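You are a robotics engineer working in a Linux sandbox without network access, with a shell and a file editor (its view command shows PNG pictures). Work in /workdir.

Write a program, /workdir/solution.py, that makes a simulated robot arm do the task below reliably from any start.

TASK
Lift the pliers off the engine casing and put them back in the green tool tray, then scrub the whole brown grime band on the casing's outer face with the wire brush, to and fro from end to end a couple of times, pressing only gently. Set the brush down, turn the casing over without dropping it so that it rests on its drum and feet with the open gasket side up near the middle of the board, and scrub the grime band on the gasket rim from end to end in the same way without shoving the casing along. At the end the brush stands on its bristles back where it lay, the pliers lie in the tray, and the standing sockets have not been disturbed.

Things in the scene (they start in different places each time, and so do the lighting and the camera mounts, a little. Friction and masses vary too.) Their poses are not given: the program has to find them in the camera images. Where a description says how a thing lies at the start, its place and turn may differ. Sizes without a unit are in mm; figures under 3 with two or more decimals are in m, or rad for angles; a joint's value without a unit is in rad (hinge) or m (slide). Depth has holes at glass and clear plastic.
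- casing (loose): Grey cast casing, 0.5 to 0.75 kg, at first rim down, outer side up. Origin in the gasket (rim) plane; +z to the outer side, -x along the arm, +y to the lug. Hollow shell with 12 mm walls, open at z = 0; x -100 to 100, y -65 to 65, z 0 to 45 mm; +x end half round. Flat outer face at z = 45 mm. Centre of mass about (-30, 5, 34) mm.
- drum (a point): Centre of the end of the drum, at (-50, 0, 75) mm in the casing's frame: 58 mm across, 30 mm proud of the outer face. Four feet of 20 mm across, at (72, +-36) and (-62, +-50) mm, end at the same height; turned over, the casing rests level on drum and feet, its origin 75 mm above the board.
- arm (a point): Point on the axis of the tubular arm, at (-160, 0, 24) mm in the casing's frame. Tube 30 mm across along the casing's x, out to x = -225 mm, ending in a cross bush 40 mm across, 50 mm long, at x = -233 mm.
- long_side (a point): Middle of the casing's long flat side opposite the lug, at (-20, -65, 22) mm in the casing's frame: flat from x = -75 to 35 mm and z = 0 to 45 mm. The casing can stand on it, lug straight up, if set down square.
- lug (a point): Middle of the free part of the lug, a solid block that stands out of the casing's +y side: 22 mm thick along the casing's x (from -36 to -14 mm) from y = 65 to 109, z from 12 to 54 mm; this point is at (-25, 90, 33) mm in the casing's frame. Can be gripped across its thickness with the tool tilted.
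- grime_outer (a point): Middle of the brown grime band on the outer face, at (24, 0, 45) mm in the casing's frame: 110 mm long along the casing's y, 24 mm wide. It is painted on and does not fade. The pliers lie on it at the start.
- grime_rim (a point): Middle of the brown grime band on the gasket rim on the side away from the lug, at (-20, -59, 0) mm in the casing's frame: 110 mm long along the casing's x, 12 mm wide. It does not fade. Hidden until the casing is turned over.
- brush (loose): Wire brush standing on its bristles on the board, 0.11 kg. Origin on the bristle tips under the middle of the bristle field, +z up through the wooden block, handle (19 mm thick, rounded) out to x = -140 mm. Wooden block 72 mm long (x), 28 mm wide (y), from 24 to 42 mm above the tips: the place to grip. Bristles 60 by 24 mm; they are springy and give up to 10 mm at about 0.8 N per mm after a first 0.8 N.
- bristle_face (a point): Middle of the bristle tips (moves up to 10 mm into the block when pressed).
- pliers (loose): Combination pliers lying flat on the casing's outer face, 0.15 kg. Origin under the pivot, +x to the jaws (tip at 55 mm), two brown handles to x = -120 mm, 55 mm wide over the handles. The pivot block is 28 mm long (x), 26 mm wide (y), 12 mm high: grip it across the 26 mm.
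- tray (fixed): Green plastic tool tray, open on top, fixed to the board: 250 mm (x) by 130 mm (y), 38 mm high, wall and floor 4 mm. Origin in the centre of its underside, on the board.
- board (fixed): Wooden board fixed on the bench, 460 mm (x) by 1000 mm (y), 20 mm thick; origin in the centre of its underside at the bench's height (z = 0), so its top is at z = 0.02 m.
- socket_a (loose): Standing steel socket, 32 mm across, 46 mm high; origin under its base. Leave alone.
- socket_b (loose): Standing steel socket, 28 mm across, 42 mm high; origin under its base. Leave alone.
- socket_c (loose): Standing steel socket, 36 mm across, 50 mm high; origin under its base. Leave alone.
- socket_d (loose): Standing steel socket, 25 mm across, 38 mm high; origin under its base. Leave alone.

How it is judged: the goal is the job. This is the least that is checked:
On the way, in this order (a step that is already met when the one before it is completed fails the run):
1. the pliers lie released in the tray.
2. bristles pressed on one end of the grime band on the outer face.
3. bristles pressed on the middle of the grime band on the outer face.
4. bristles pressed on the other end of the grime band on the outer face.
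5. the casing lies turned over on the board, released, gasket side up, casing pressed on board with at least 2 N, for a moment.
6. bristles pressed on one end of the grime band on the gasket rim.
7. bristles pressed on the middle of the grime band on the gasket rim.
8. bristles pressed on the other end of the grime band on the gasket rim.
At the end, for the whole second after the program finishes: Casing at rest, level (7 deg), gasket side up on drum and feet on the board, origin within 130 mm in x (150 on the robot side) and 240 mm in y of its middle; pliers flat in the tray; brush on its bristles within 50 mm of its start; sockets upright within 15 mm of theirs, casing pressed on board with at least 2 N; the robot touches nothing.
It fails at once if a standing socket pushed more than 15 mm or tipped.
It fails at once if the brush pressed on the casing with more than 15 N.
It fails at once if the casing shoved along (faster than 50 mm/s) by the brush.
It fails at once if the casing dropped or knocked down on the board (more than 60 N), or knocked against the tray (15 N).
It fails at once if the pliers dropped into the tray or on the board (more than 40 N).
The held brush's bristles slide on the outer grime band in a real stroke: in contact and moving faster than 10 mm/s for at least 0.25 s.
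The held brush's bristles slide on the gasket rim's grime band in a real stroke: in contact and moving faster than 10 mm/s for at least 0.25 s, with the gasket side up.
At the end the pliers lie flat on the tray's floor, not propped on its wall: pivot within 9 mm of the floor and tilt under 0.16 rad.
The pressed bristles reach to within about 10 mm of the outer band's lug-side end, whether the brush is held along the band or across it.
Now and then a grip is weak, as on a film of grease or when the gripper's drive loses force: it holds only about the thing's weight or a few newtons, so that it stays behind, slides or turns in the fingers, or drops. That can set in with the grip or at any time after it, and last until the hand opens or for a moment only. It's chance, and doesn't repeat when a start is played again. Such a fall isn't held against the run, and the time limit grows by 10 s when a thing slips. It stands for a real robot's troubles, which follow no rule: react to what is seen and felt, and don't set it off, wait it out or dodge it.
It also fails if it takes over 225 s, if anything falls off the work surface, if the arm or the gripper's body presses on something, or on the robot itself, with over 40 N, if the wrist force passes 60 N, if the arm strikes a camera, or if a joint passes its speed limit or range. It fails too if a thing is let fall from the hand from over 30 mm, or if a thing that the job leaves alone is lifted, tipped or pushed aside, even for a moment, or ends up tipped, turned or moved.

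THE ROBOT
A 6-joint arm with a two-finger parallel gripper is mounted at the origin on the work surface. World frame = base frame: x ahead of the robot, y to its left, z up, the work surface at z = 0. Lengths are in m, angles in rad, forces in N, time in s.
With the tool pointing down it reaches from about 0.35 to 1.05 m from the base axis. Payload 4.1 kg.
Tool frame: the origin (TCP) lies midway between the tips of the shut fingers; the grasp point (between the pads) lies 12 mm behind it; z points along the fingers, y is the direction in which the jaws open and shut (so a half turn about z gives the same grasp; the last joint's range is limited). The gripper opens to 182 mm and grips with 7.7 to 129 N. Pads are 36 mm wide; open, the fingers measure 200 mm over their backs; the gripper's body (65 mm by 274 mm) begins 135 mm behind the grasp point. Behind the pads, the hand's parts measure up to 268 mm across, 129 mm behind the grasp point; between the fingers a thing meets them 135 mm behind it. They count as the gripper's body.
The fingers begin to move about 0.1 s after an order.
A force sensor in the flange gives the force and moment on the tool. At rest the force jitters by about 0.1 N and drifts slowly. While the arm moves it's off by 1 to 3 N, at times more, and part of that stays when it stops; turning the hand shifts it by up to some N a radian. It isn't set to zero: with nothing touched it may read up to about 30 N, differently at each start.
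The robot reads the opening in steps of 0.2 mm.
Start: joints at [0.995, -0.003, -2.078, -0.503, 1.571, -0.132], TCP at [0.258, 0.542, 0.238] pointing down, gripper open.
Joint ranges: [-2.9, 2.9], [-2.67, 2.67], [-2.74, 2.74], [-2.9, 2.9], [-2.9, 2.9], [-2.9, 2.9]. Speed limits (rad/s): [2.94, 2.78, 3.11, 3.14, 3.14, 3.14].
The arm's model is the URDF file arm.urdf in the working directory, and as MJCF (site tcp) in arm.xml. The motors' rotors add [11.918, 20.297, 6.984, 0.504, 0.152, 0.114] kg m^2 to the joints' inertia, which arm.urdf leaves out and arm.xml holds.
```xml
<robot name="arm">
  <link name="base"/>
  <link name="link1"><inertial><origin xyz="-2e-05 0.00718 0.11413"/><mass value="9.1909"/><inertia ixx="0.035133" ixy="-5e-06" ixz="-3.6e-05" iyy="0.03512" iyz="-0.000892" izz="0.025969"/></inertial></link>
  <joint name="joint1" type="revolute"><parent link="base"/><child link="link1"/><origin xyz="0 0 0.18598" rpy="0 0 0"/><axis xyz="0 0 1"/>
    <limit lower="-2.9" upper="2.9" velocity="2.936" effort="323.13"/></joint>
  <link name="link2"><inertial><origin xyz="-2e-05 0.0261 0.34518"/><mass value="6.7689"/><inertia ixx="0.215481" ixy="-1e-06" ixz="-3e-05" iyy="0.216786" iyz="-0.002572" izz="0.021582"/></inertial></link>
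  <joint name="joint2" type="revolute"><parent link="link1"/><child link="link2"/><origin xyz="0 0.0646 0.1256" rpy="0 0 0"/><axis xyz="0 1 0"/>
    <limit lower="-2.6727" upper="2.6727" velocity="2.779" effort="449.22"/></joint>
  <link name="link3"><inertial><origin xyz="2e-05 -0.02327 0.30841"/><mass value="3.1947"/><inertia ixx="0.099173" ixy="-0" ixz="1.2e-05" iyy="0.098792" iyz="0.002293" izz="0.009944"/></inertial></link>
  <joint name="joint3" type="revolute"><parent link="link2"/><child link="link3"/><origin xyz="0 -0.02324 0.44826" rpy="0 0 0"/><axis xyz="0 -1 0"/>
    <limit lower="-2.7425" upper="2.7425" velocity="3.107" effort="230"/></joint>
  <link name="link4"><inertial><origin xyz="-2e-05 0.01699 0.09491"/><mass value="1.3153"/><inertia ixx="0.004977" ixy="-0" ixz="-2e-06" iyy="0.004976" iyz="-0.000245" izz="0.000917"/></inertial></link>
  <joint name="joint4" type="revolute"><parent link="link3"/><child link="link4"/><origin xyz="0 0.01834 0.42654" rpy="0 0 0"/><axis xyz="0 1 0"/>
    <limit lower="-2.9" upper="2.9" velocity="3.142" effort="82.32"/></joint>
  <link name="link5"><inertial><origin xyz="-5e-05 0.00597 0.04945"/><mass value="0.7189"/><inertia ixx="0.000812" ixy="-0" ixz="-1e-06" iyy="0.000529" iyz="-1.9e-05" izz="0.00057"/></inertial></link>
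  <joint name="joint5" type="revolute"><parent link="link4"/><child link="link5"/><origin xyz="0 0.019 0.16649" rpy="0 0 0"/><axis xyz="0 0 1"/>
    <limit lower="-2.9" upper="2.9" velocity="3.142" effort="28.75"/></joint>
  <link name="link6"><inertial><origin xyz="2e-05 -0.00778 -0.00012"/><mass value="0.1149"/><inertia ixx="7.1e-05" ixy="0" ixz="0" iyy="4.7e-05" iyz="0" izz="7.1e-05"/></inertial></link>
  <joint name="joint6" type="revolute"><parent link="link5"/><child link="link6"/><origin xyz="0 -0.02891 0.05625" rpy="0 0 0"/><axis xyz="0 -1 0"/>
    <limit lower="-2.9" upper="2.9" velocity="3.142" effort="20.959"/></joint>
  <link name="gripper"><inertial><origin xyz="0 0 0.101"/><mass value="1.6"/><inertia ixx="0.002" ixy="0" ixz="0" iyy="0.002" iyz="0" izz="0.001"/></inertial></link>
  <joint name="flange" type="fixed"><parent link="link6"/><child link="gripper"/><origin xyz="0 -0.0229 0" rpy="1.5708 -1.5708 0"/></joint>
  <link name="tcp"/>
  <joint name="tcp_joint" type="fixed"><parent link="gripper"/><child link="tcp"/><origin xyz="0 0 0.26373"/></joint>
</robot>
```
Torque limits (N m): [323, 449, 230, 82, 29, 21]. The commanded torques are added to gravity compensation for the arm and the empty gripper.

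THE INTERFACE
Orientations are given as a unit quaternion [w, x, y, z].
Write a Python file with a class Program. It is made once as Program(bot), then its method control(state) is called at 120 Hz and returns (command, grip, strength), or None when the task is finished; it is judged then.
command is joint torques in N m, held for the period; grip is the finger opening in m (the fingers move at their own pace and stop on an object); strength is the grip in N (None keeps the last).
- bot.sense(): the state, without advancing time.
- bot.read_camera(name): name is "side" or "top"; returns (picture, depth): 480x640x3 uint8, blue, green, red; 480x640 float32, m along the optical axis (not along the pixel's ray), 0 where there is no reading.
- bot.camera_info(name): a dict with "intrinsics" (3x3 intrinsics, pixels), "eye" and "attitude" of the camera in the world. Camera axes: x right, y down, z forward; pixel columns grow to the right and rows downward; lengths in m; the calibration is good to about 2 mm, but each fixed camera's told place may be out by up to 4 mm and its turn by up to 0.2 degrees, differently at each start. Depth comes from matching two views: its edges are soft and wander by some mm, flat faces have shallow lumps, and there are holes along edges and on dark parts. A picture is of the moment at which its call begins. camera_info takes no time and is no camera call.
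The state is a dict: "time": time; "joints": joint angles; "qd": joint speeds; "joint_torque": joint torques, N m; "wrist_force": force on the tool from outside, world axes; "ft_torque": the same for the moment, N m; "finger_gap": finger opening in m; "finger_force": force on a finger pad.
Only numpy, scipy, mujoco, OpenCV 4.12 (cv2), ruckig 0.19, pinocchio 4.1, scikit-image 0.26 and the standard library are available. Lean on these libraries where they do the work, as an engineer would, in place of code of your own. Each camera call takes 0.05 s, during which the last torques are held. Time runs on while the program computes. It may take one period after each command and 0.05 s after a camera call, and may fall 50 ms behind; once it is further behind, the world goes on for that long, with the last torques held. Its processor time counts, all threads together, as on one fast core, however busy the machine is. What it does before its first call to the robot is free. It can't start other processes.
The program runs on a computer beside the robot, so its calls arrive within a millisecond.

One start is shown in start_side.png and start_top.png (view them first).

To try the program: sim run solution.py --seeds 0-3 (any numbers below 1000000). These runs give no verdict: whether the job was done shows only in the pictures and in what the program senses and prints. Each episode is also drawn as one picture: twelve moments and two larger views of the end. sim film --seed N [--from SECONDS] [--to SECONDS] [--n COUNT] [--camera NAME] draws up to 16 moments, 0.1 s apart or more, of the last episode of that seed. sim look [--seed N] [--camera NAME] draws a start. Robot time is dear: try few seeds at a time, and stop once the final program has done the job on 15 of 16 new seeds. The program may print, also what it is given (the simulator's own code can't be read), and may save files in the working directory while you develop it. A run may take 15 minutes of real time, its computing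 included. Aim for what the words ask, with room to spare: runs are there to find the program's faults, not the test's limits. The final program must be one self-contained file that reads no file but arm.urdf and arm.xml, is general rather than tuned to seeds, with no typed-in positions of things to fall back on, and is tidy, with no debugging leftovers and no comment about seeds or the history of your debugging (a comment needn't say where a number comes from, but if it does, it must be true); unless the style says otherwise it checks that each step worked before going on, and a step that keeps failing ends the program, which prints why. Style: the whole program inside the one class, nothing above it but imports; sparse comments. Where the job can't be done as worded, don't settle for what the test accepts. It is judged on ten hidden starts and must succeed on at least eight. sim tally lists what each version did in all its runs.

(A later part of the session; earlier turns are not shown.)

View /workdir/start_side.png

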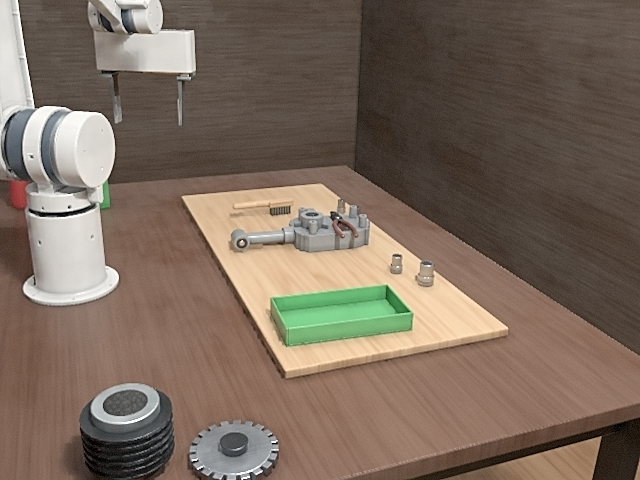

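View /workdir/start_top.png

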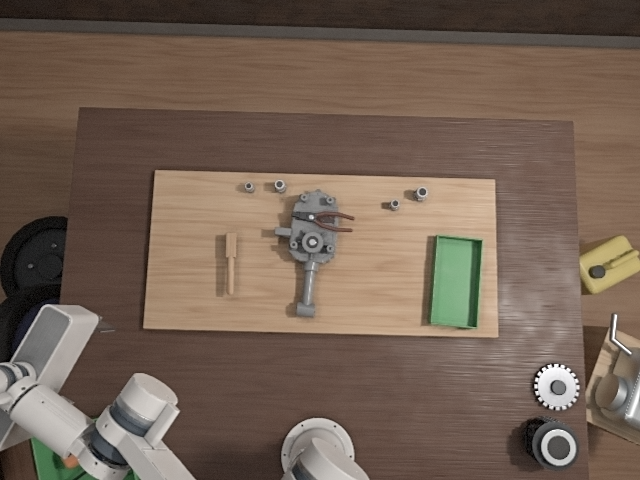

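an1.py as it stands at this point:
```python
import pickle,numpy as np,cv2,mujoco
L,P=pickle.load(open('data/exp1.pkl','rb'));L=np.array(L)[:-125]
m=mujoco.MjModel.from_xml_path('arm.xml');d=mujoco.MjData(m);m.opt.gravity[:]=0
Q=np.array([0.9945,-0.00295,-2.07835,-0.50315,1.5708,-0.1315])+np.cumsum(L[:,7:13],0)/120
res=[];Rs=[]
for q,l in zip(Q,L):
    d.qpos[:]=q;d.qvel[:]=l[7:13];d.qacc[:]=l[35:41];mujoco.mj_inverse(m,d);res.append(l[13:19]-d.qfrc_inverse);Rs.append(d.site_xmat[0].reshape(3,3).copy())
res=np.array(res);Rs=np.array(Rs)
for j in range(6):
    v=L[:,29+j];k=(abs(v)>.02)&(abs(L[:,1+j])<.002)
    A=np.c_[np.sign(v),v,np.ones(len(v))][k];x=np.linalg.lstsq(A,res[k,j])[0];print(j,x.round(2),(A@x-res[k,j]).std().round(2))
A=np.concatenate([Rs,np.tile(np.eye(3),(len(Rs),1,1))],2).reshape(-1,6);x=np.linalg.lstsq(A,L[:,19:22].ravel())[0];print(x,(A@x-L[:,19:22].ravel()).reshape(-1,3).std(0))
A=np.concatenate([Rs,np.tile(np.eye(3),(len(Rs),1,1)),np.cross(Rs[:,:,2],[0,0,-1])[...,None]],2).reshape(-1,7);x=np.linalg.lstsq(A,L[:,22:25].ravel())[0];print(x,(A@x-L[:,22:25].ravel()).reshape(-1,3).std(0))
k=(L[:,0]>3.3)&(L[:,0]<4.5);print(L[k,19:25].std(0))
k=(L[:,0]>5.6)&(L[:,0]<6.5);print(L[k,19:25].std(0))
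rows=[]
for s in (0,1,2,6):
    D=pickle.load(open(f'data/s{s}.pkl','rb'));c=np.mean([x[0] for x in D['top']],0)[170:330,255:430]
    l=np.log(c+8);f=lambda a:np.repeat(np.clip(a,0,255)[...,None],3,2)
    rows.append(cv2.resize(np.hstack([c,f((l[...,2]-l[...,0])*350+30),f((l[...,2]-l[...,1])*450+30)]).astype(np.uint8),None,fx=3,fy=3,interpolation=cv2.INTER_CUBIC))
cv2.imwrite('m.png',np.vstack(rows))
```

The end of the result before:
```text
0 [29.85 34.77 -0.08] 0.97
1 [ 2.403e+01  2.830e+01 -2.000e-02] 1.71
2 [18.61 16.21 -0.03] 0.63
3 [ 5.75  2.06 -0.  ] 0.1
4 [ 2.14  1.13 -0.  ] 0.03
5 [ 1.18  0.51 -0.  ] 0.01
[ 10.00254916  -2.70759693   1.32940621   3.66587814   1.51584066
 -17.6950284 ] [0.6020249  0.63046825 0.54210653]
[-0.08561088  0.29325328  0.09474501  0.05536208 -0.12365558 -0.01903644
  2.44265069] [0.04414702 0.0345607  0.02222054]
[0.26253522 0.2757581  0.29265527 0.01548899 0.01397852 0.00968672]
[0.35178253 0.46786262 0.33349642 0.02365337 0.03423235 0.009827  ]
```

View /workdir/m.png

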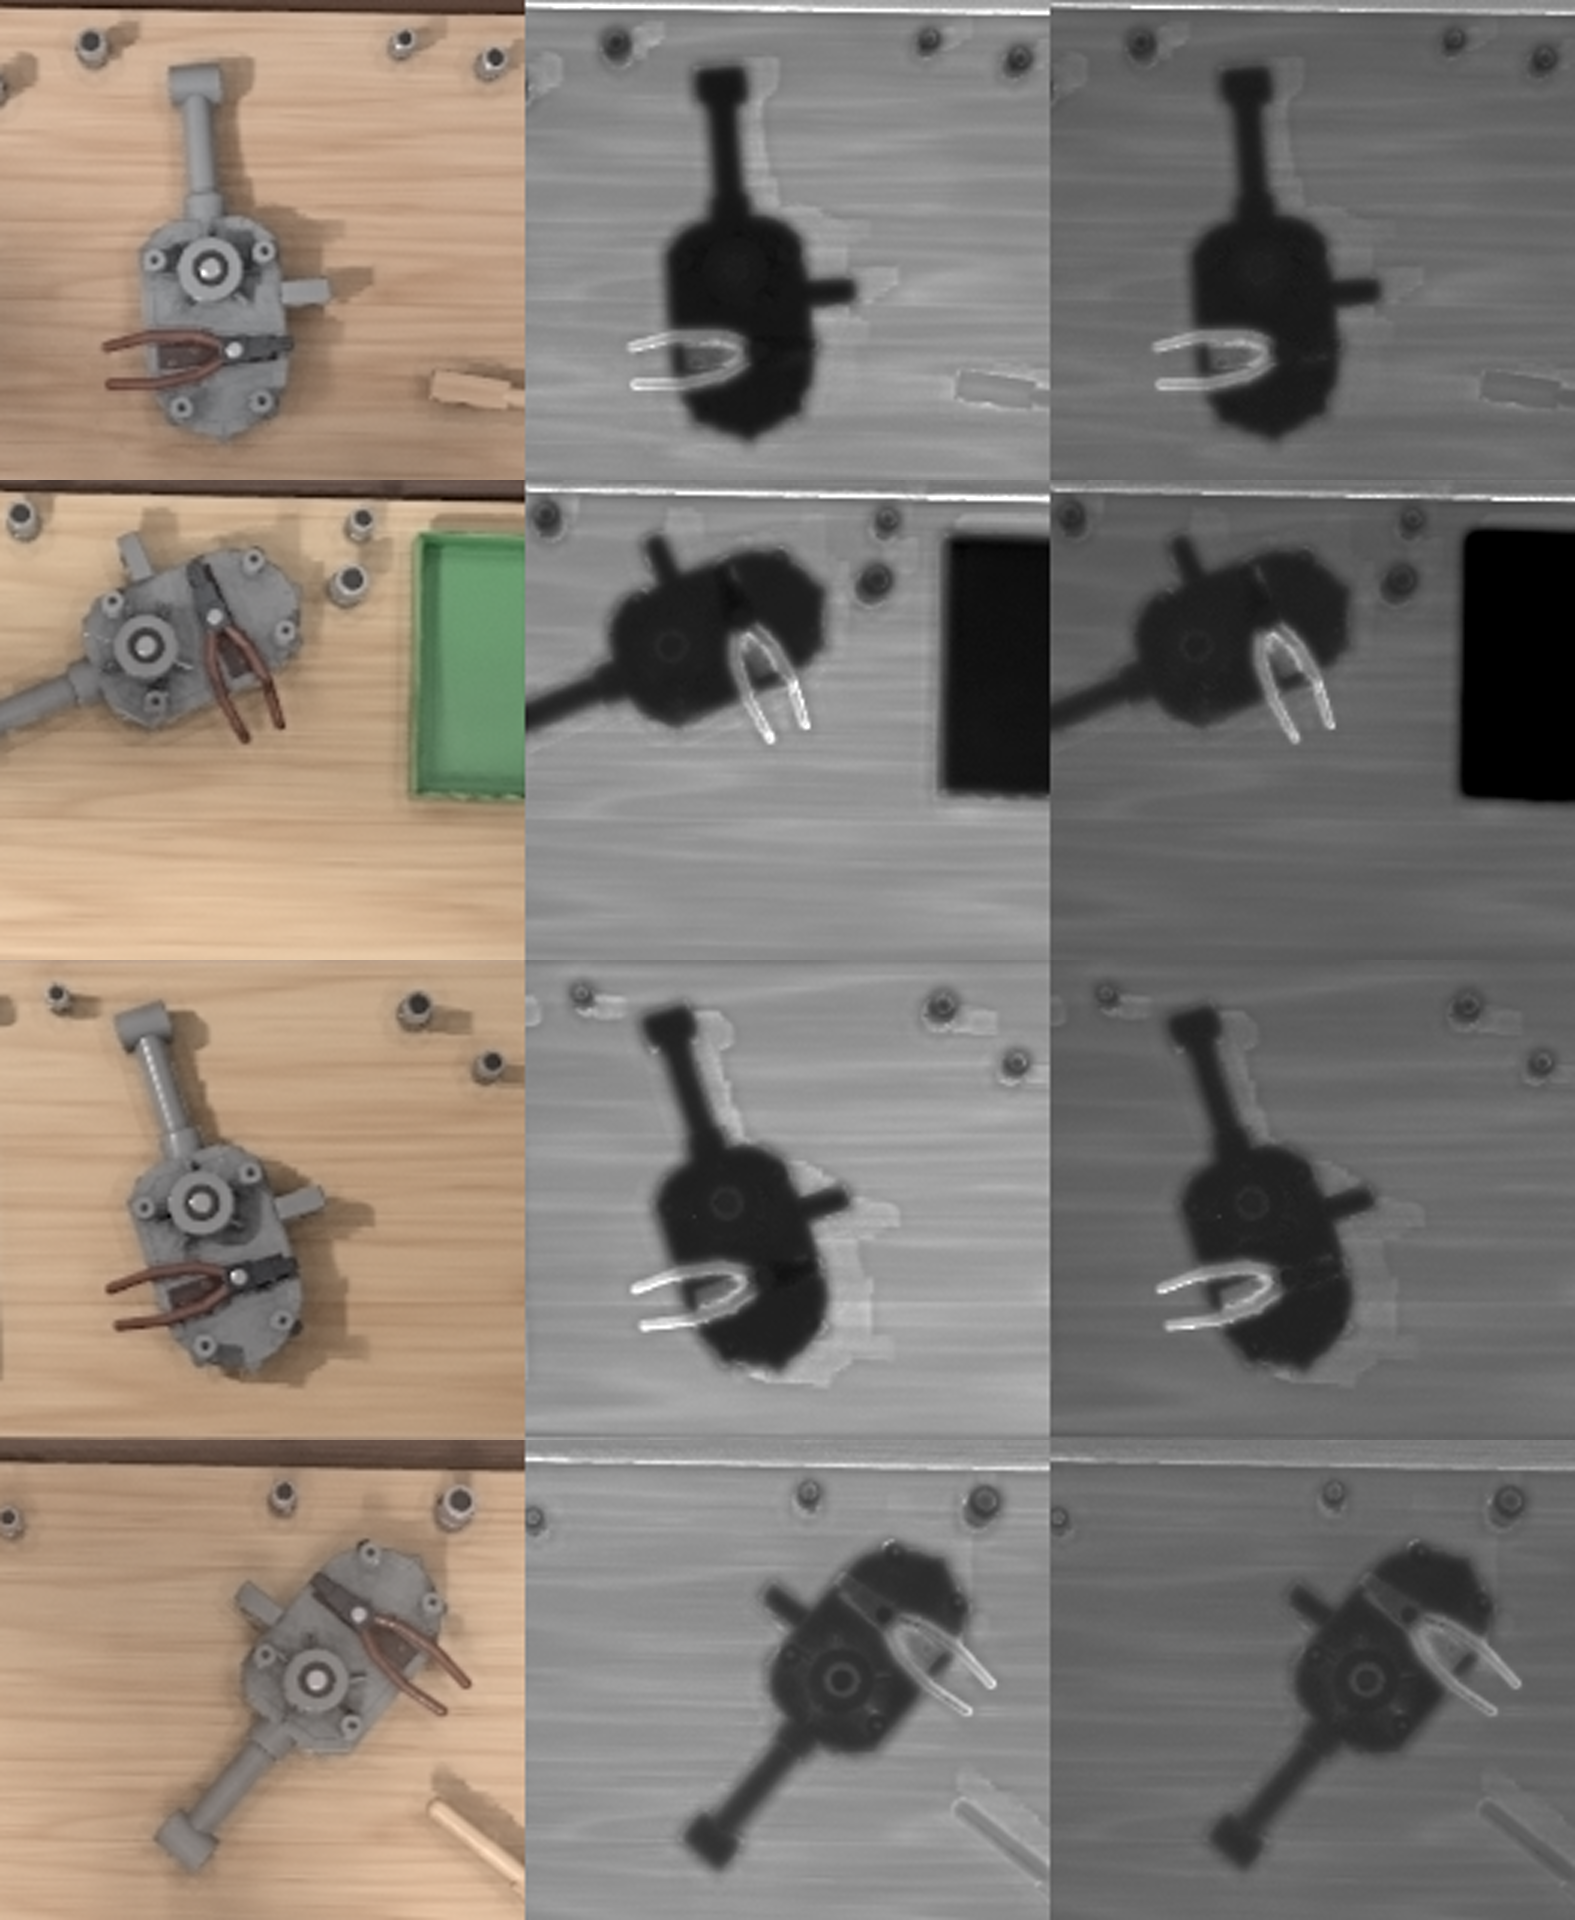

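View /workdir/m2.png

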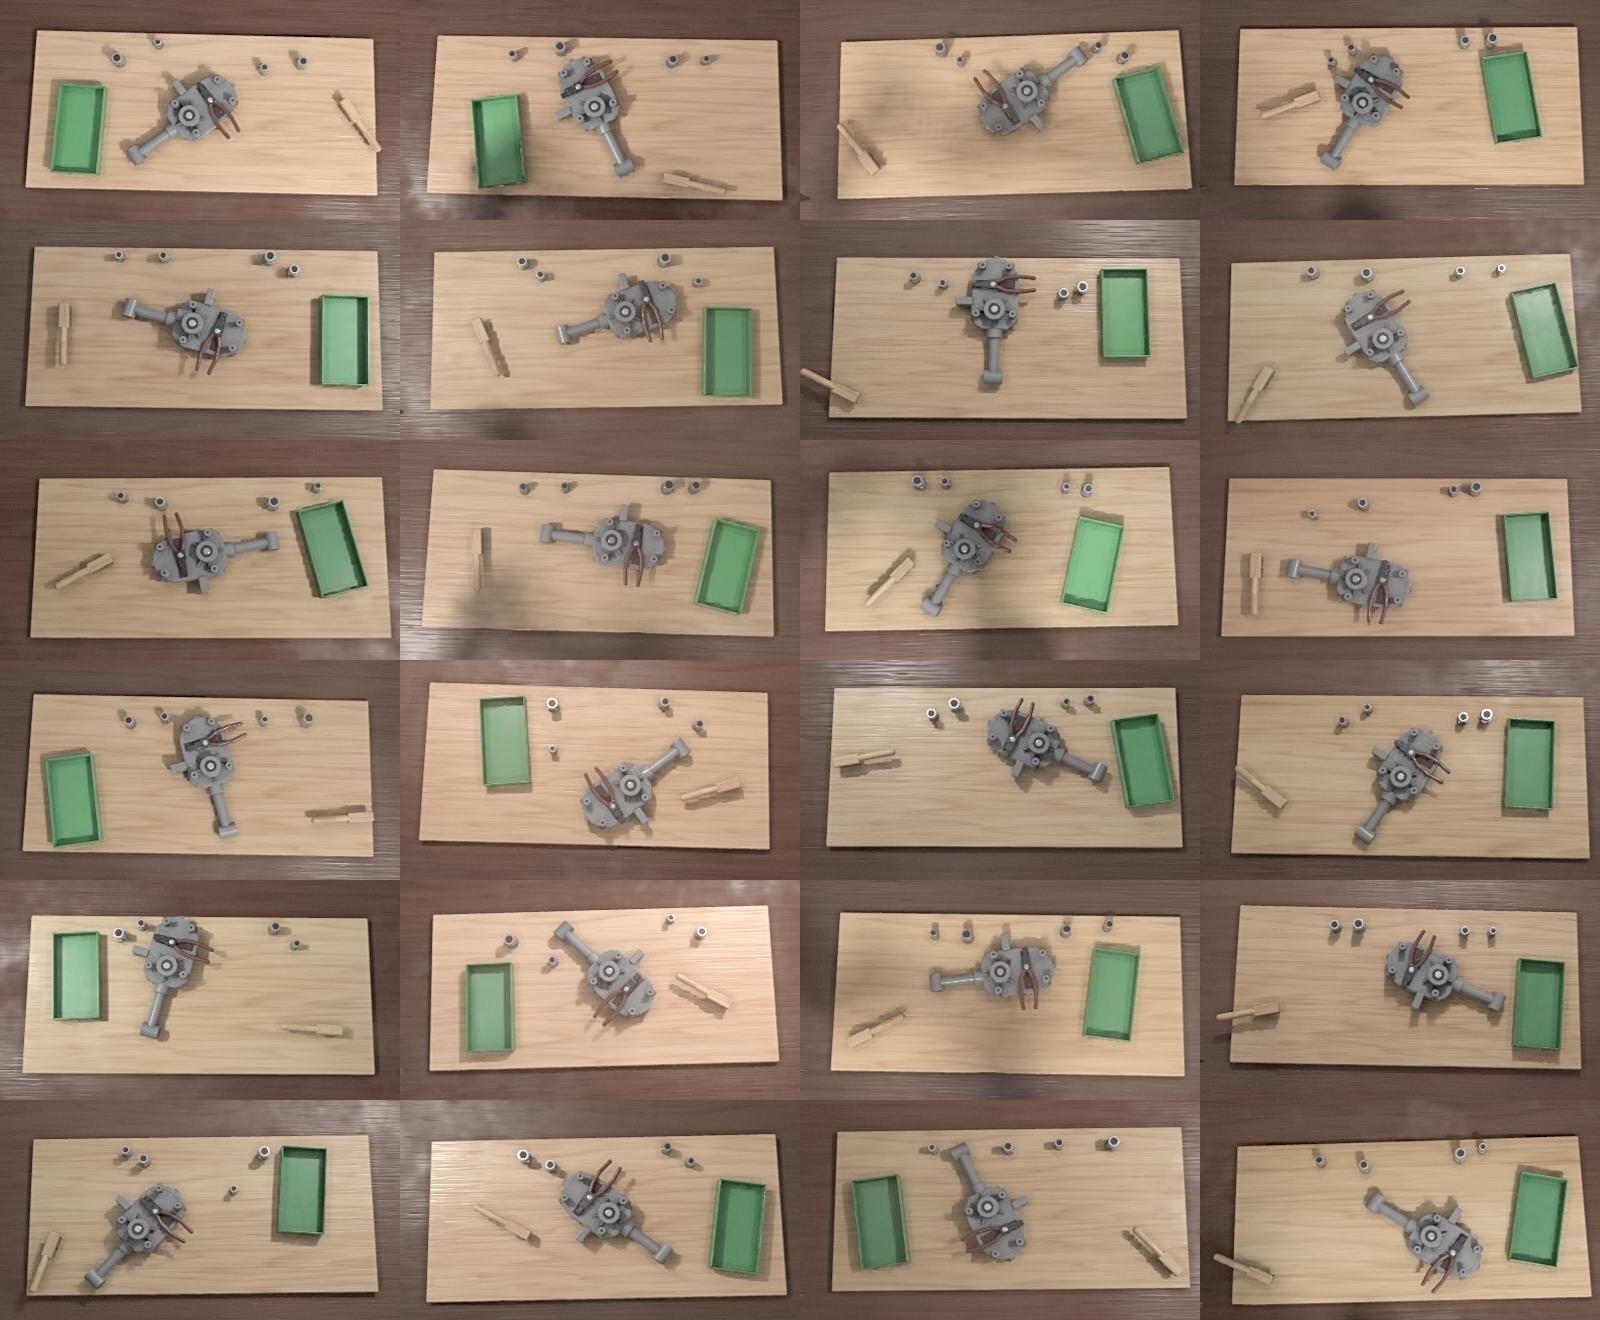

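```bash
cd /workdir; mkdir -p src; cat > src/a_head.py <<'E'
import itertools
from collections import deque
from types import SimpleNamespace

import cv2
import mujoco
import numpy as np
import ruckig
from scipy import ndimage
from scipy.interpolate import CubicSpline
from scipy.optimize import least_squares, minimize
from scipy.spatial.transform import Rotation


class Program:
    """A tool pose is [x, y, z, yaw, pitch, roll] of the grasp point, zero angles pointing down.
    Poses of things are 4x4 frames. Steps that take time are generators, resumed once a period."""

    DT = 1 / 120
    BOARD = 0.02
    CELL = 0.004
    TIP = 0.012
    TRAVEL = 0.24
    COULOMB = np.array([30, 24, 18.5, 5.7, 2.1, 1.15])
    VISCOUS = np.array([34, 28, 16, 2, 1.1, 0.5])
    LUG = np.array([-0.025, 0.092, 0.033])
    PRESS = 3.5
    BRISTLE_RATE = 800

    class Failure(Exception):
        pass

    def __init__(self, bot):
        cv2.setNumThreads(1)
        self.bot = bot
        self.model = mujoco.MjModel.from_xml_path("arm.xml")
        self.model.opt.gravity[:] = 0
        self.model.opt.disableflags |= mujoco.mjtDisableBit.mjDSBL_CONSTRAINT
        self.data = mujoco.MjData(self.model)
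        self.build_shapes()

        info = bot.camera_info("top")
        self.lens = np.array(info["intrinsics"])
        self.eye = np.array(info["eye"], float)
        self.attitude = Rotation.from_quat(info["attitude"], scalar_first=True).as_matrix()
        v, u = np.mgrid[:480, :640]
        self.rays = np.dstack([u, v, np.ones_like(u)]) @ (self.attitude @ np.linalg.inv(self.lens)).T

        self.state = bot.sense()
        self.q = np.array(self.state["joints"])
        self.qd, self.qdd, self.integral = np.zeros((3, 6))
        point, turn, _ = self.kinematics(self.q)
        self.pose = np.r_[point, np.arctan2(turn[1, 0], turn[0, 0]), 0, 0]
        self.park = self.pose.copy()
        self.opening, self.strength, self.held_gap, self.payload = 0.0, 20.0, 0.0, 0.0
        self.force_bias = np.zeros(6)
        self.forces = deque(maxlen=60)
        self.free_samples = []
        self.job = self.run()

E
cat > src/d_geom.py <<'E'
    # ---- Shapes ----

    @staticmethod
    def frame(point, yaw=0.0, pitch=0.0, roll=0.0):
        frame = np.eye(4)
        frame[:3, :3] = Rotation.from_euler("ZYX", [yaw, pitch, roll]).as_matrix()
        frame[:3, 3] = point
        return frame

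    @staticmethod
    def angles(frame):
        return Rotation.from_matrix(frame[:3, :3]).as_euler("ZYX")

    @staticmethod
    def to_world(frame, points):
        return np.asarray(points) @ frame[:3, :3].T + frame[:3, 3]

    @staticmethod
    def to_local(frame, points):
        return (points - frame[:3, 3]) @ frame[:3, :3]

    @staticmethod
    def wrap(angle):
        return (angle + np.pi) % (2 * np.pi) - np.pi

    @staticmethod
    def solid(x, y, z, radius=0, axis=2):
        """A box, given in mm, whose edges along one axis are rounded."""
        span, radius = np.array([x, y, z]) / 1000, radius / 1000
        centre, half = span.mean(1), np.ptp(span, axis=1) / 2
        across = [i for i in range(3) if i != axis]
        phi = (np.arange(24) + 0.5) * np.pi / 12
        ring = np.c_[np.cos(phi), np.sin(phi)]
        ring = np.unique(np.sign(ring) * (half[across] - radius) + radius * ring, axis=0)
        hull = np.vstack([np.insert(ring, axis, end, axis=1) for end in (-half[axis], half[axis])])
        return SimpleNamespace(centre=centre, half=half, radius=radius, axis=axis, across=across, hull=hull + centre)

    @staticmethod
    def distance(shape, points):
        """Signed distance from points in the shape's own frame to its surface."""
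        def corner(a, b):
            return np.sqrt(np.maximum(a, 0) ** 2 + np.maximum(b, 0) ** 2) + np.minimum(np.maximum(a, b), 0)

        def to_solid(solid):
            d = np.abs(points - solid.centre) - solid.half
            a, b = (d[..., i] + solid.radius for i in solid.across)
            return corner(corner(a, b) - solid.radius, d[..., solid.axis])

        d = np.min([to_solid(solid) for solid in shape.solids], axis=0)
        for hollow in shape.hollows:
            d = np.maximum(d, -to_solid(hollow))
        return d

    def shape(self, solids, hollows=()):
        shape = SimpleNamespace(solids=solids, hollows=hollows, hull=np.vstack([s.hull for s in solids]))
        axes = [np.arange(lo, hi + 0.001, 0.002) for lo, hi in zip(shape.hull.min(0), shape.hull.max(0))]
        grid = np.stack(np.meshgrid(*axes), -1).reshape(-1, 3)
        shape.skin = np.random.default_rng(0).permutation(grid[np.abs(self.distance(shape, grid) + 0.0005) < 0.0011])
        return shape

    def build_shapes(self):
        solid = self.solid
        feet = [solid((x - 10, x + 10), (y - 10, y + 10), (40, 75), 10)
                for x, y in ((72, 36), (72, -36), (-62, 50), (-62, -50))]
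        self.casing_shape = self.shape(
            [solid((-100, 65), (-65, 65), (0, 45), 35), solid((-30, 100), (-65, 65), (0, 45), 65),
             solid((-79, -21), (-29, 29), (40, 75), 29), solid((-36, -14), (60, 109), (12, 54)),
             solid((-225, -95), (-15, 15), (9, 39), 15, 0), solid((-120, -95), (-19, 19), (5, 43), 19, 0),
             solid((-253, -213), (-25, 25), (4, 44), 20, 1), *feet],
            [solid((-88, 53), (-53, 53), (-50, 35), 23), solid((-18, 88), (-53, 53), (-50, 35), 53)])
        self.brush_shape = self.shape(
            [solid((-36, 36), (-14, 14), (24, 42)), solid((-140, -30), (-9.5, 9.5), (23.5, 42.5), 9.5, 0),
             solid((-30, 30), (-12, 12), (0, 26))])
        self.shut_fingers = self.shape([solid((-18, 18), (-9, 9), (-12, 130))])
        handle = CubicSpline([-0.115, -0.08, -0.05, -0.025], [0.022, 0.023, 0.019, 0.010])
        x = np.linspace(-0.115, -0.025, 24)
        self.handles = np.vstack([np.c_[x, side * handle(x), 0 * x] for side in (-1, 1)])

E
cat > src/e_see.py <<'E'
    # ---- Seeing ----

    def project(self, points):
        image = (points - self.eye) @ self.attitude @ self.lens.T
        return image[..., :2] / image[..., 2:]

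    def sample(self, image, points):
        pixels = self.project(points)
        return ndimage.map_coordinates(image, [pixels[..., 1], pixels[..., 0]], order=1, mode="nearest")

    def cells(self, points):
        index = np.rint((points[..., :2] - self.grid[0, 0]) / self.CELL).astype(int)
        index = np.clip(index, 0, np.array(self.grid.shape[:2]) - 1)
        return index[..., 0], index[..., 1]

    def capture(self, count=4):
        shots = [self.bot.read_camera("top") for _ in range(count)]
        colour = sum(picture.astype(np.float32) for picture, _ in shots) / count + 8
        readings = sum((depth > 0).astype(np.float32) for _, depth in shots)
        depth = sum(depth for _, depth in shots) / np.maximum(readings, 1)
        nearest = ndimage.distance_transform_edt(readings == 0, return_distances=False, return_indices=True)
        sharp, soft = np.log(colour), np.log(cv2.GaussianBlur(colour, (0, 0), 0.8))
        return SimpleNamespace(points=self.eye + self.rays * depth[tuple(nearest)][..., None],
                               light=sharp.mean(2), red=sharp[..., 2] - sharp[..., 1],
                               warm=soft[..., 2] - soft[..., 0])

    @staticmethod
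    def largest(mask):
        labels, count = ndimage.label(mask, np.ones((3, 3)))
        return labels == 1 + np.argmax(np.bincount(labels.ravel())[1:]) if count else mask

    def find_board(self):
        """Finds the board, lays the map's grid over it and corrects the camera's height by it."""
        points = self.capture().points
        z = cv2.blur(points[..., 2], (5, 5))
        board = self.largest(ndimage.binary_opening(np.abs(z - self.BOARD - 0.002) < 0.01, iterations=3))
        self.eye[2] += self.BOARD - np.median(z[board])
        centre, size, _ = cv2.minAreaRect(points[board][:, :2].astype(np.float32))
        if not np.allclose(sorted(size), [0.46, 1.0], atol=0.06):
            raise self.Failure("the board is not in view")
        self.middle = np.array(centre)
        self.grid = self.middle + np.moveaxis(np.mgrid[-0.38:0.38:self.CELL, -0.66:0.66:self.CELL], 0, -1)

    def survey(self):
        """Takes a levelled view of the board and maps the heights of what stands on it."""
        view = self.view = self.capture()
        offset, z = view.points[..., :2] - self.middle, view.points[..., 2]
        view.over_board = (np.abs(offset) < [0.225, 0.495]).all(-1)
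        view.bare = ndimage.binary_erosion(view.over_board & (np.abs(z - self.BOARD) < 0.009) & (view.red > 0),
                                           iterations=2)
        plane = np.linalg.lstsq(np.c_[offset[view.bare], np.ones(view.bare.sum())], z[view.bare] - self.BOARD)[0]
        z -= offset @ plane[:2] + plane[2]
        view.near = (np.abs(offset) < [0.37, 0.65]).all(-1) & (z < 0.23)
        view.wood = np.median(view.warm[view.bare])
        view.heights = np.zeros(self.grid.shape[:2], np.float32)
        np.maximum.at(view.heights, self.cells(view.points[view.near]), (z[view.near] - self.BOARD).astype(np.float32))

    def search(self, image, template):
        """Best score, place and yaw of a square template, laid out about its centre, on a map."""
        best, centre = (-np.inf,), (len(template) // 2,) * 2
        for degrees in range(0, 360, 6):
            turned = cv2.warpAffine(template, cv2.getRotationMatrix2D(centre, degrees, 1), template.shape)
            _, score, _, (j, i) = cv2.minMaxLoc(cv2.filter2D(image, -1, turned, borderType=cv2.BORDER_CONSTANT))
            if score > best[0]:
                best = score, self.grid[i, j], np.radians(degrees)
        return best

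    def fit_surface(self, shape, frame, points, free=(0, 1, 2, 3, 4, 5), rounds=15):
        """Moves a shape onto depth points; returns its frame and the mean misfit."""
        start, free = np.r_[frame[:3, 3], self.angles(frame)], list(free)

        def moved(step):
            values = start.copy()
            values[free] += step
            return self.frame(values[:3], *values[3:])

        fit = least_squares(lambda step: self.distance(shape, self.to_local(moved(step), points)),
                            np.zeros(len(free)), x_scale=np.repeat([0.01, 0.1], 3)[free],
                            loss="soft_l1", f_scale=0.002, max_nfev=rounds)
        return moved(fit.x), np.minimum(np.abs(fit.fun), 0.02).mean()

    def outline_misfit(self, view, shape, frame, usable):
        """Returns a function that compares a grey shape's silhouette with the picture, near frame."""
        pixels = self.project(self.to_world(frame, shape.hull))
        low = np.maximum(pixels.min(0).astype(int) - 10, 0)
        high = np.minimum(pixels.max(0).astype(int) + 10, [640, 480])
        window = np.s_[low[1]:high[1], low[0]:high[0]]

        def draw(at):
            canvas = np.zeros((high - low)[::-1] * 6, np.uint8)
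            for solid in shape.solids:
                corners = (self.project(self.to_world(at, solid.hull)) - low + 0.5) * 6 - 0.5
                cv2.fillConvexPoly(canvas, cv2.convexHull(np.rint(corners * 16).astype(np.int32)), 255, shift=4)
            cover = cv2.resize(canvas, tuple(high - low), interpolation=cv2.INTER_AREA)
            return cv2.GaussianBlur(cover.astype(np.float32) / 255, (0, 0), 1.3)

        warm, usable = view.warm[window], usable[window]
        grey = np.percentile(warm[usable & (draw(frame) > 0.5)], 20)
        seen = np.clip((self.view.wood - warm) / max(self.view.wood - grey, 0.1), 0, 1)
        return lambda at: (draw(at) - seen)[usable]

    @staticmethod
    def descend(cost, steps):
        simplex = np.vstack([np.zeros(len(steps)), np.diag(steps)])
        return minimize(cost, simplex[0], method="Nelder-Mead",
                        options=dict(initial_simplex=simplex, xatol=2e-4, fatol=np.inf, maxfev=150))

    def resting(self, shape, place, yaw, roll):
        frame = self.frame([*place, 0], yaw, 0, roll)
        frame[2, 3] = self.BOARD - self.to_world(frame, shape.hull)[:, 2].min()
        return frame

    def find_tray(self):
        view = self.view
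        green = ndimage.binary_fill_holes(self.largest(view.near & (view.red < -0.1)))
        rays = self.rays[green]
        rim = self.eye + rays * ((self.BOARD + 0.038 - self.eye[2]) / rays[:, 2:])
        centre, size, degrees = cv2.minAreaRect(rim[:, :2].astype(np.float32))
        if not np.allclose(sorted(size), [0.135, 0.255], atol=0.025):
            raise self.Failure("the tray is not in view")
        tray = self.frame([*centre, self.BOARD], np.radians(degrees + 90 * (size[0] < size[1])))
        # The walls that face the camera widen the green patch on its side.
        extra = np.array([max(size) - 0.25, min(size) - 0.13, 0]).clip(0)
        tray[:3, 3] = self.to_world(tray, -np.sign(self.to_local(tray, self.eye)) * extra / 2)
        return tray

    def find_casing(self):
        """Sets the casing's frame and how many quarter turns it has made."""
        view, shape = self.view, self.casing_shape
        grey = view.near & (view.warm < view.wood - 0.2) & (view.red > -0.1) & (view.points[..., 2] > self.BOARD + 0.015)
        grey &= self.largest(ndimage.binary_closing(ndimage.binary_opening(grey), iterations=2))
        points = view.points[grey]
        if len(points) < 600:
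            raise self.Failure("the casing is not in view")
        centre = points.mean(0)
        along = np.linalg.eigh(np.cov(points[:, :2].T))[1][:, 1]
        along *= -np.sign(np.mean(((points - centre)[:, :2] @ along) ** 3))
        fits = []
        for quarter in range(3):
            guess = self.resting(shape, [0, 0], np.arctan2(along[1], along[0]), quarter * np.pi / 2)
            guess[:2, 3] = (centre - self.to_world(guess, [-0.035, 0.003, 0.03]))[:2]
            fits.append(self.fit_surface(shape, guess, points[::7]))
        frame, misfit = self.fit_surface(shape, min(fits, key=lambda fit: fit[1])[0], points[::2])
        yaw, pitch, roll = self.angles(frame)
        quarter = round(roll / (np.pi / 2)) % 4
        lean = self.wrap(roll - quarter * np.pi / 2)
        self.note('casing', quarter, frame[:3, 3], yaw, pitch, lean, misfit)  #D
        if misfit > 0.006 or quarter == 3 or max(abs(pitch), abs(lean)) > 0.45:
            raise self.Failure("the casing lies in no pose that it can be handled from")
        self.level = max(abs(pitch), abs(lean)) < (0.11 if quarter == 1 else 0.07)
        if self.level:
            anchor = self.to_world(frame, [0, 0.03, 0.03])
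            pitch, roll = 0, quarter * np.pi / 2
            frame = self.resting(shape, [0, 0], yaw, roll)
            frame[:2, 3] = (anchor - self.to_world(frame, [0, 0.03, 0.03]))[:2]

        def moved(step):
            return self.frame(frame[:3, 3] + [step[0], step[1], 0], yaw + 10 * step[2], pitch, roll)

        backdrop = self.eye[:2] + self.rays[..., :2] * ((self.BOARD - self.eye[2]) / self.rays[..., 2:])
        usable = (np.abs(backdrop - self.middle) < [0.22, 0.49]).all(-1)
        usable &= ~ndimage.binary_dilation(view.red < -0.1, iterations=3)
        compare = self.outline_misfit(view, shape, frame, usable)
        step = self.descend(lambda step: np.sum(compare(moved(step)) ** 2), [0.002] * 3).x
        self.note(' outline', step * 1000)  #D
        self.casing, self.quarter = moved(step), quarter

    def find_pliers(self):
        """The pliers' frame, from the two red-brown handles and the bright rivet in the dark head."""
        view = self.view
        red = np.maximum(view.red, np.median(view.red[view.bare]) - 0.05)
        ridges = np.minimum(cv2.morphologyEx(red, cv2.MORPH_TOPHAT, np.ones((7, 7))), 0.2)
        ridges = cv2.GaussianBlur(ridges, (0, 0), 1.0) / 0.2
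        light = cv2.GaussianBlur(view.light, (0, 0), 0.6)
        head = np.array([[0, 0, 0], [2, 0, 0], [-2, 0, 0], [0, 2, 0], [0, -2, 0],
                         [10, 0, 0], [-10, 0, 0], [7, 7, 0], [7, -7, 0], [-7, 7, 0], [-7, -7, 0]]) / 1000
        contrast = np.r_[[1 / 5] * 5, [-1 / 6] * 6]

        def score(frame):
            return (self.sample(ridges, self.to_world(frame, self.handles)).mean()
                    + self.sample(light, self.to_world(frame, head)) @ contrast)

        def refine(point, yaw):
            def moved(step):
                return self.frame(point + [step[0], step[1], 0], yaw + 10 * step[2])
            return moved(self.descend(lambda step: -score(moved(step)), [0.002] * 3).x)

        level = self.BOARD + 0.035
        template = np.zeros((65, 65), np.float32)
        np.add.at(template, tuple(np.rint(self.handles[:, :2] / self.CELL + 32).astype(int).T), 1)
        template = cv2.GaussianBlur(template, (0, 0), 0.7) - cv2.GaussianBlur(template, (0, 0), 2.5)
        plan = self.sample(ridges, np.dstack([self.grid, np.full(self.grid.shape[:2], level)]))
        _, place, yaw = self.search(plan, template)
        rough = self.frame([*place, level], yaw)
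        starts = [rough @ self.frame([x, y, 0], y / 0.07)
                  for x in np.arange(-0.021, 0.022, 0.003) for y in np.arange(-0.009, 0.01, 0.003)]
        frame = max(starts, key=score)
        ray = frame[:3, 3] - self.eye
        top = np.median(self.sample(view.points[..., 2], self.to_world(frame, head)))
        frame = refine(self.eye + ray * (top - self.eye[2]) / ray[2], self.angles(frame)[0])
        self.note('pliers', frame[:3, 3], self.angles(frame)[0], score(frame))  #D
        if score(frame) < 0.6:
            raise self.Failure("the pliers are not in view")
        return frame @ self.frame([0, 0, -0.012])

    def find_brush(self):
        view, shape = self.view, self.brush_shape
        wood = view.near & (view.points[..., 2] > self.BOARD + 0.012) & (view.warm > view.wood - 0.17) & (view.red > 0)
        wood[wood] = self.distance(self.casing_shape, self.to_local(self.casing, view.points[wood])) > 0.007
        wood = self.largest(ndimage.binary_opening(wood, np.ones((4, 4))))
        points = view.points[ndimage.binary_erosion(wood)]
        if len(points) < 120:
            raise self.Failure("the brush is not in view")
        along = np.linalg.eigh(np.cov(points.T))[1][:, 2]
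        fits = []
        for (x, y, z), quarter in itertools.product((along, -along), (0,)):
            guess = self.frame([0, 0, 0], np.arctan2(y, x), -np.arcsin(z), quarter * np.pi / 2)
            guess[:3, 3] = points.mean(0) - [0, 0, 0.007] - self.to_world(guess, [-0.04, 0, 0.033])
            fits.append(self.fit_surface(shape, guess, view.points[wood], free=range(5)))
        frame, misfit = min(fits, key=lambda fit: fit[1])
        self.note('brush', frame[:3, 3], self.angles(frame), np.array([f[1] for f in fits]) * 1000, len(points))  #D
        return frame

E
cat > off.py <<'E'
import pickle,numpy as np,cv2,time,sys
np.set_printoptions(precision=4,suppress=True,linewidth=160)
class Bot:
    def __init__(s,f): s.D=pickle.load(open(f,'rb'));s.k=0
    def camera_info(s,n): return s.D[n+'_i']
    def sense(s): return s.D['s']
    def read_camera(s,n): s.k+=1;return s.D[n][s.k%len(s.D[n])]
def note(s,*a): print(*[round(float(x),4) if isinstance(x,(float,np.floating)) else x for x in a])
E
cat > t1.py <<'E'
from off import *
exec(''.join(open(f'src/{n}.py').read() for n in('a_head','d_geom','e_see')))
Program.note=note;Program.run=lambda s:None;Program.kinematics=lambda s,q:(np.zeros(3),np.eye(3),0)
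A=[];B=[];C=[]
def rect(p,b,F,xr,yr,z):
    g=np.mgrid[yr[0]:yr[1]:.0005,xr[0]:xr[1]:.0005];P=np.dstack([g[1],g[0],0*g[0]+z]);uv=p.project(p.to_world(F,P)).astype(np.float32)
    return cv2.remap(np.mean([x[0] for x in b.D['top']],0).astype(np.float32),uv,None,cv2.INTER_CUBIC)
for s in range(8):
    b=Bot(f'data/s{s}.pkl');p=Program(b);T=[time.process_time()];t=lambda:T.append(time.process_time())
    p.find_board();t();p.survey();t();tr=p.find_tray();t();p.find_casing();t();pl=p.find_pliers();t();br=p.find_brush();t()
    print(s,p.middle,p.view.wood,'pl in casing',p.to_local(p.casing,pl[:3,3]),np.diff(T))
    A.append(rect(p,b,p.casing,(-.27,.13),(-.08,.12),.045));B.append(rect(p,b,pl,(-.13,.07),(-.04,.04),.01));C.append(rect(p,b,br,(-.15,.05),(-.04,.04),.04))
def grid(i):
    i=i.copy();i[::20,::2]=0;i[::2,::20]=0;return i
A=np.mean(A,0);Bm=np.mean(B,0)
for h in p.handles: cv2.circle(Bm,(int((h[0]+.13)*2000),int((h[1]+.04)*2000)),1,(255,255,0))
for c in C: cv2.rectangle(c,(228,52),(372,108),(255,0,0));cv2.rectangle(c,(20,61),(228,99),(255,0,0))
for c in B: cv2.line(c,(0,80),(400,80),(255,0,0));cv2.line(c,(260,0),(260,160),(255,0,0))
for so in p.casing_shape.solids: cv2.polylines(A,[cv2.convexHull(((so.hull[:,:2]+[.27,.08])*2000).astype(np.int32))],True,(255,0,0))
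f=lambda L:np.vstack([np.hstack([x[:160,:400] for x in L[k:k+4]]) for k in(0,4)])
cv2.imwrite('m.png',np.vstack([np.hstack([A[:400,:800],cv2.resize(Bm,(800,400))]),f(B),f(C)]))
E
OMP_NUM_THREADS=1 python t1.py
```

View /workdir/m.png

```text
casing 0 [ 0.4774 -0.0141  0.0209] -3.0473 -0.0056 -0.0054 0.0025
 outline [-2.2732 -2.1989  0.7048]
pliers [ 0.4534 -0.0333  0.0792] -1.428 1.1498
brush [ 0.4192 -0.2521  0.0175] [1.4135 0.0081 0.    ] [3.2466 2.8869] 517
0 [0.5599 0.0016] 0.320004 pl in casing [0.0235 0.0146 0.0472] [0.046  0.0594 0.0098 0.3085 0.2673 0.0431]
casing 0 [ 0.647  -0.0043  0.0216] -1.146 -0.0011 0.0071 0.0024
 outline [ 0.768  -2.5476  0.7133]
pliers [ 0.6549 -0.0225  0.0778] 0.4011 1.0561
brush [0.5335 0.3788 0.0189] [-1.8828 -0.0008  0.    ] [2.7127 3.4151] 502
1 [0.5593 0.0054] 0.33282995 pl in casing [0.0172 0.0002 0.0458] [0.0418 0.0652 0.0093 0.2528 0.2525 0.0434]
casing 0 [0.4951 0.0079 0.0207] -2.8386 -0.0126 0.0033 0.0025
 outline [-0.1157 -1.5437  1.9333]
pliers [0.4485 0.1413 0.0195] 1.738 0.555
Traceback (most recent call last):
  File "/workdir/t1.py", line 10, in <module>
    p.find_board();t();p.survey();t();tr=p.find_tray();t();p.find_casing();t();pl=p.find_pliers();t();br=p.find_brush();t()
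                                                                                  ~~~~~~~~~~~~~^^
  File "<string>", line 341, in find_pliers
Program.Failure: the pliers are not in view
```

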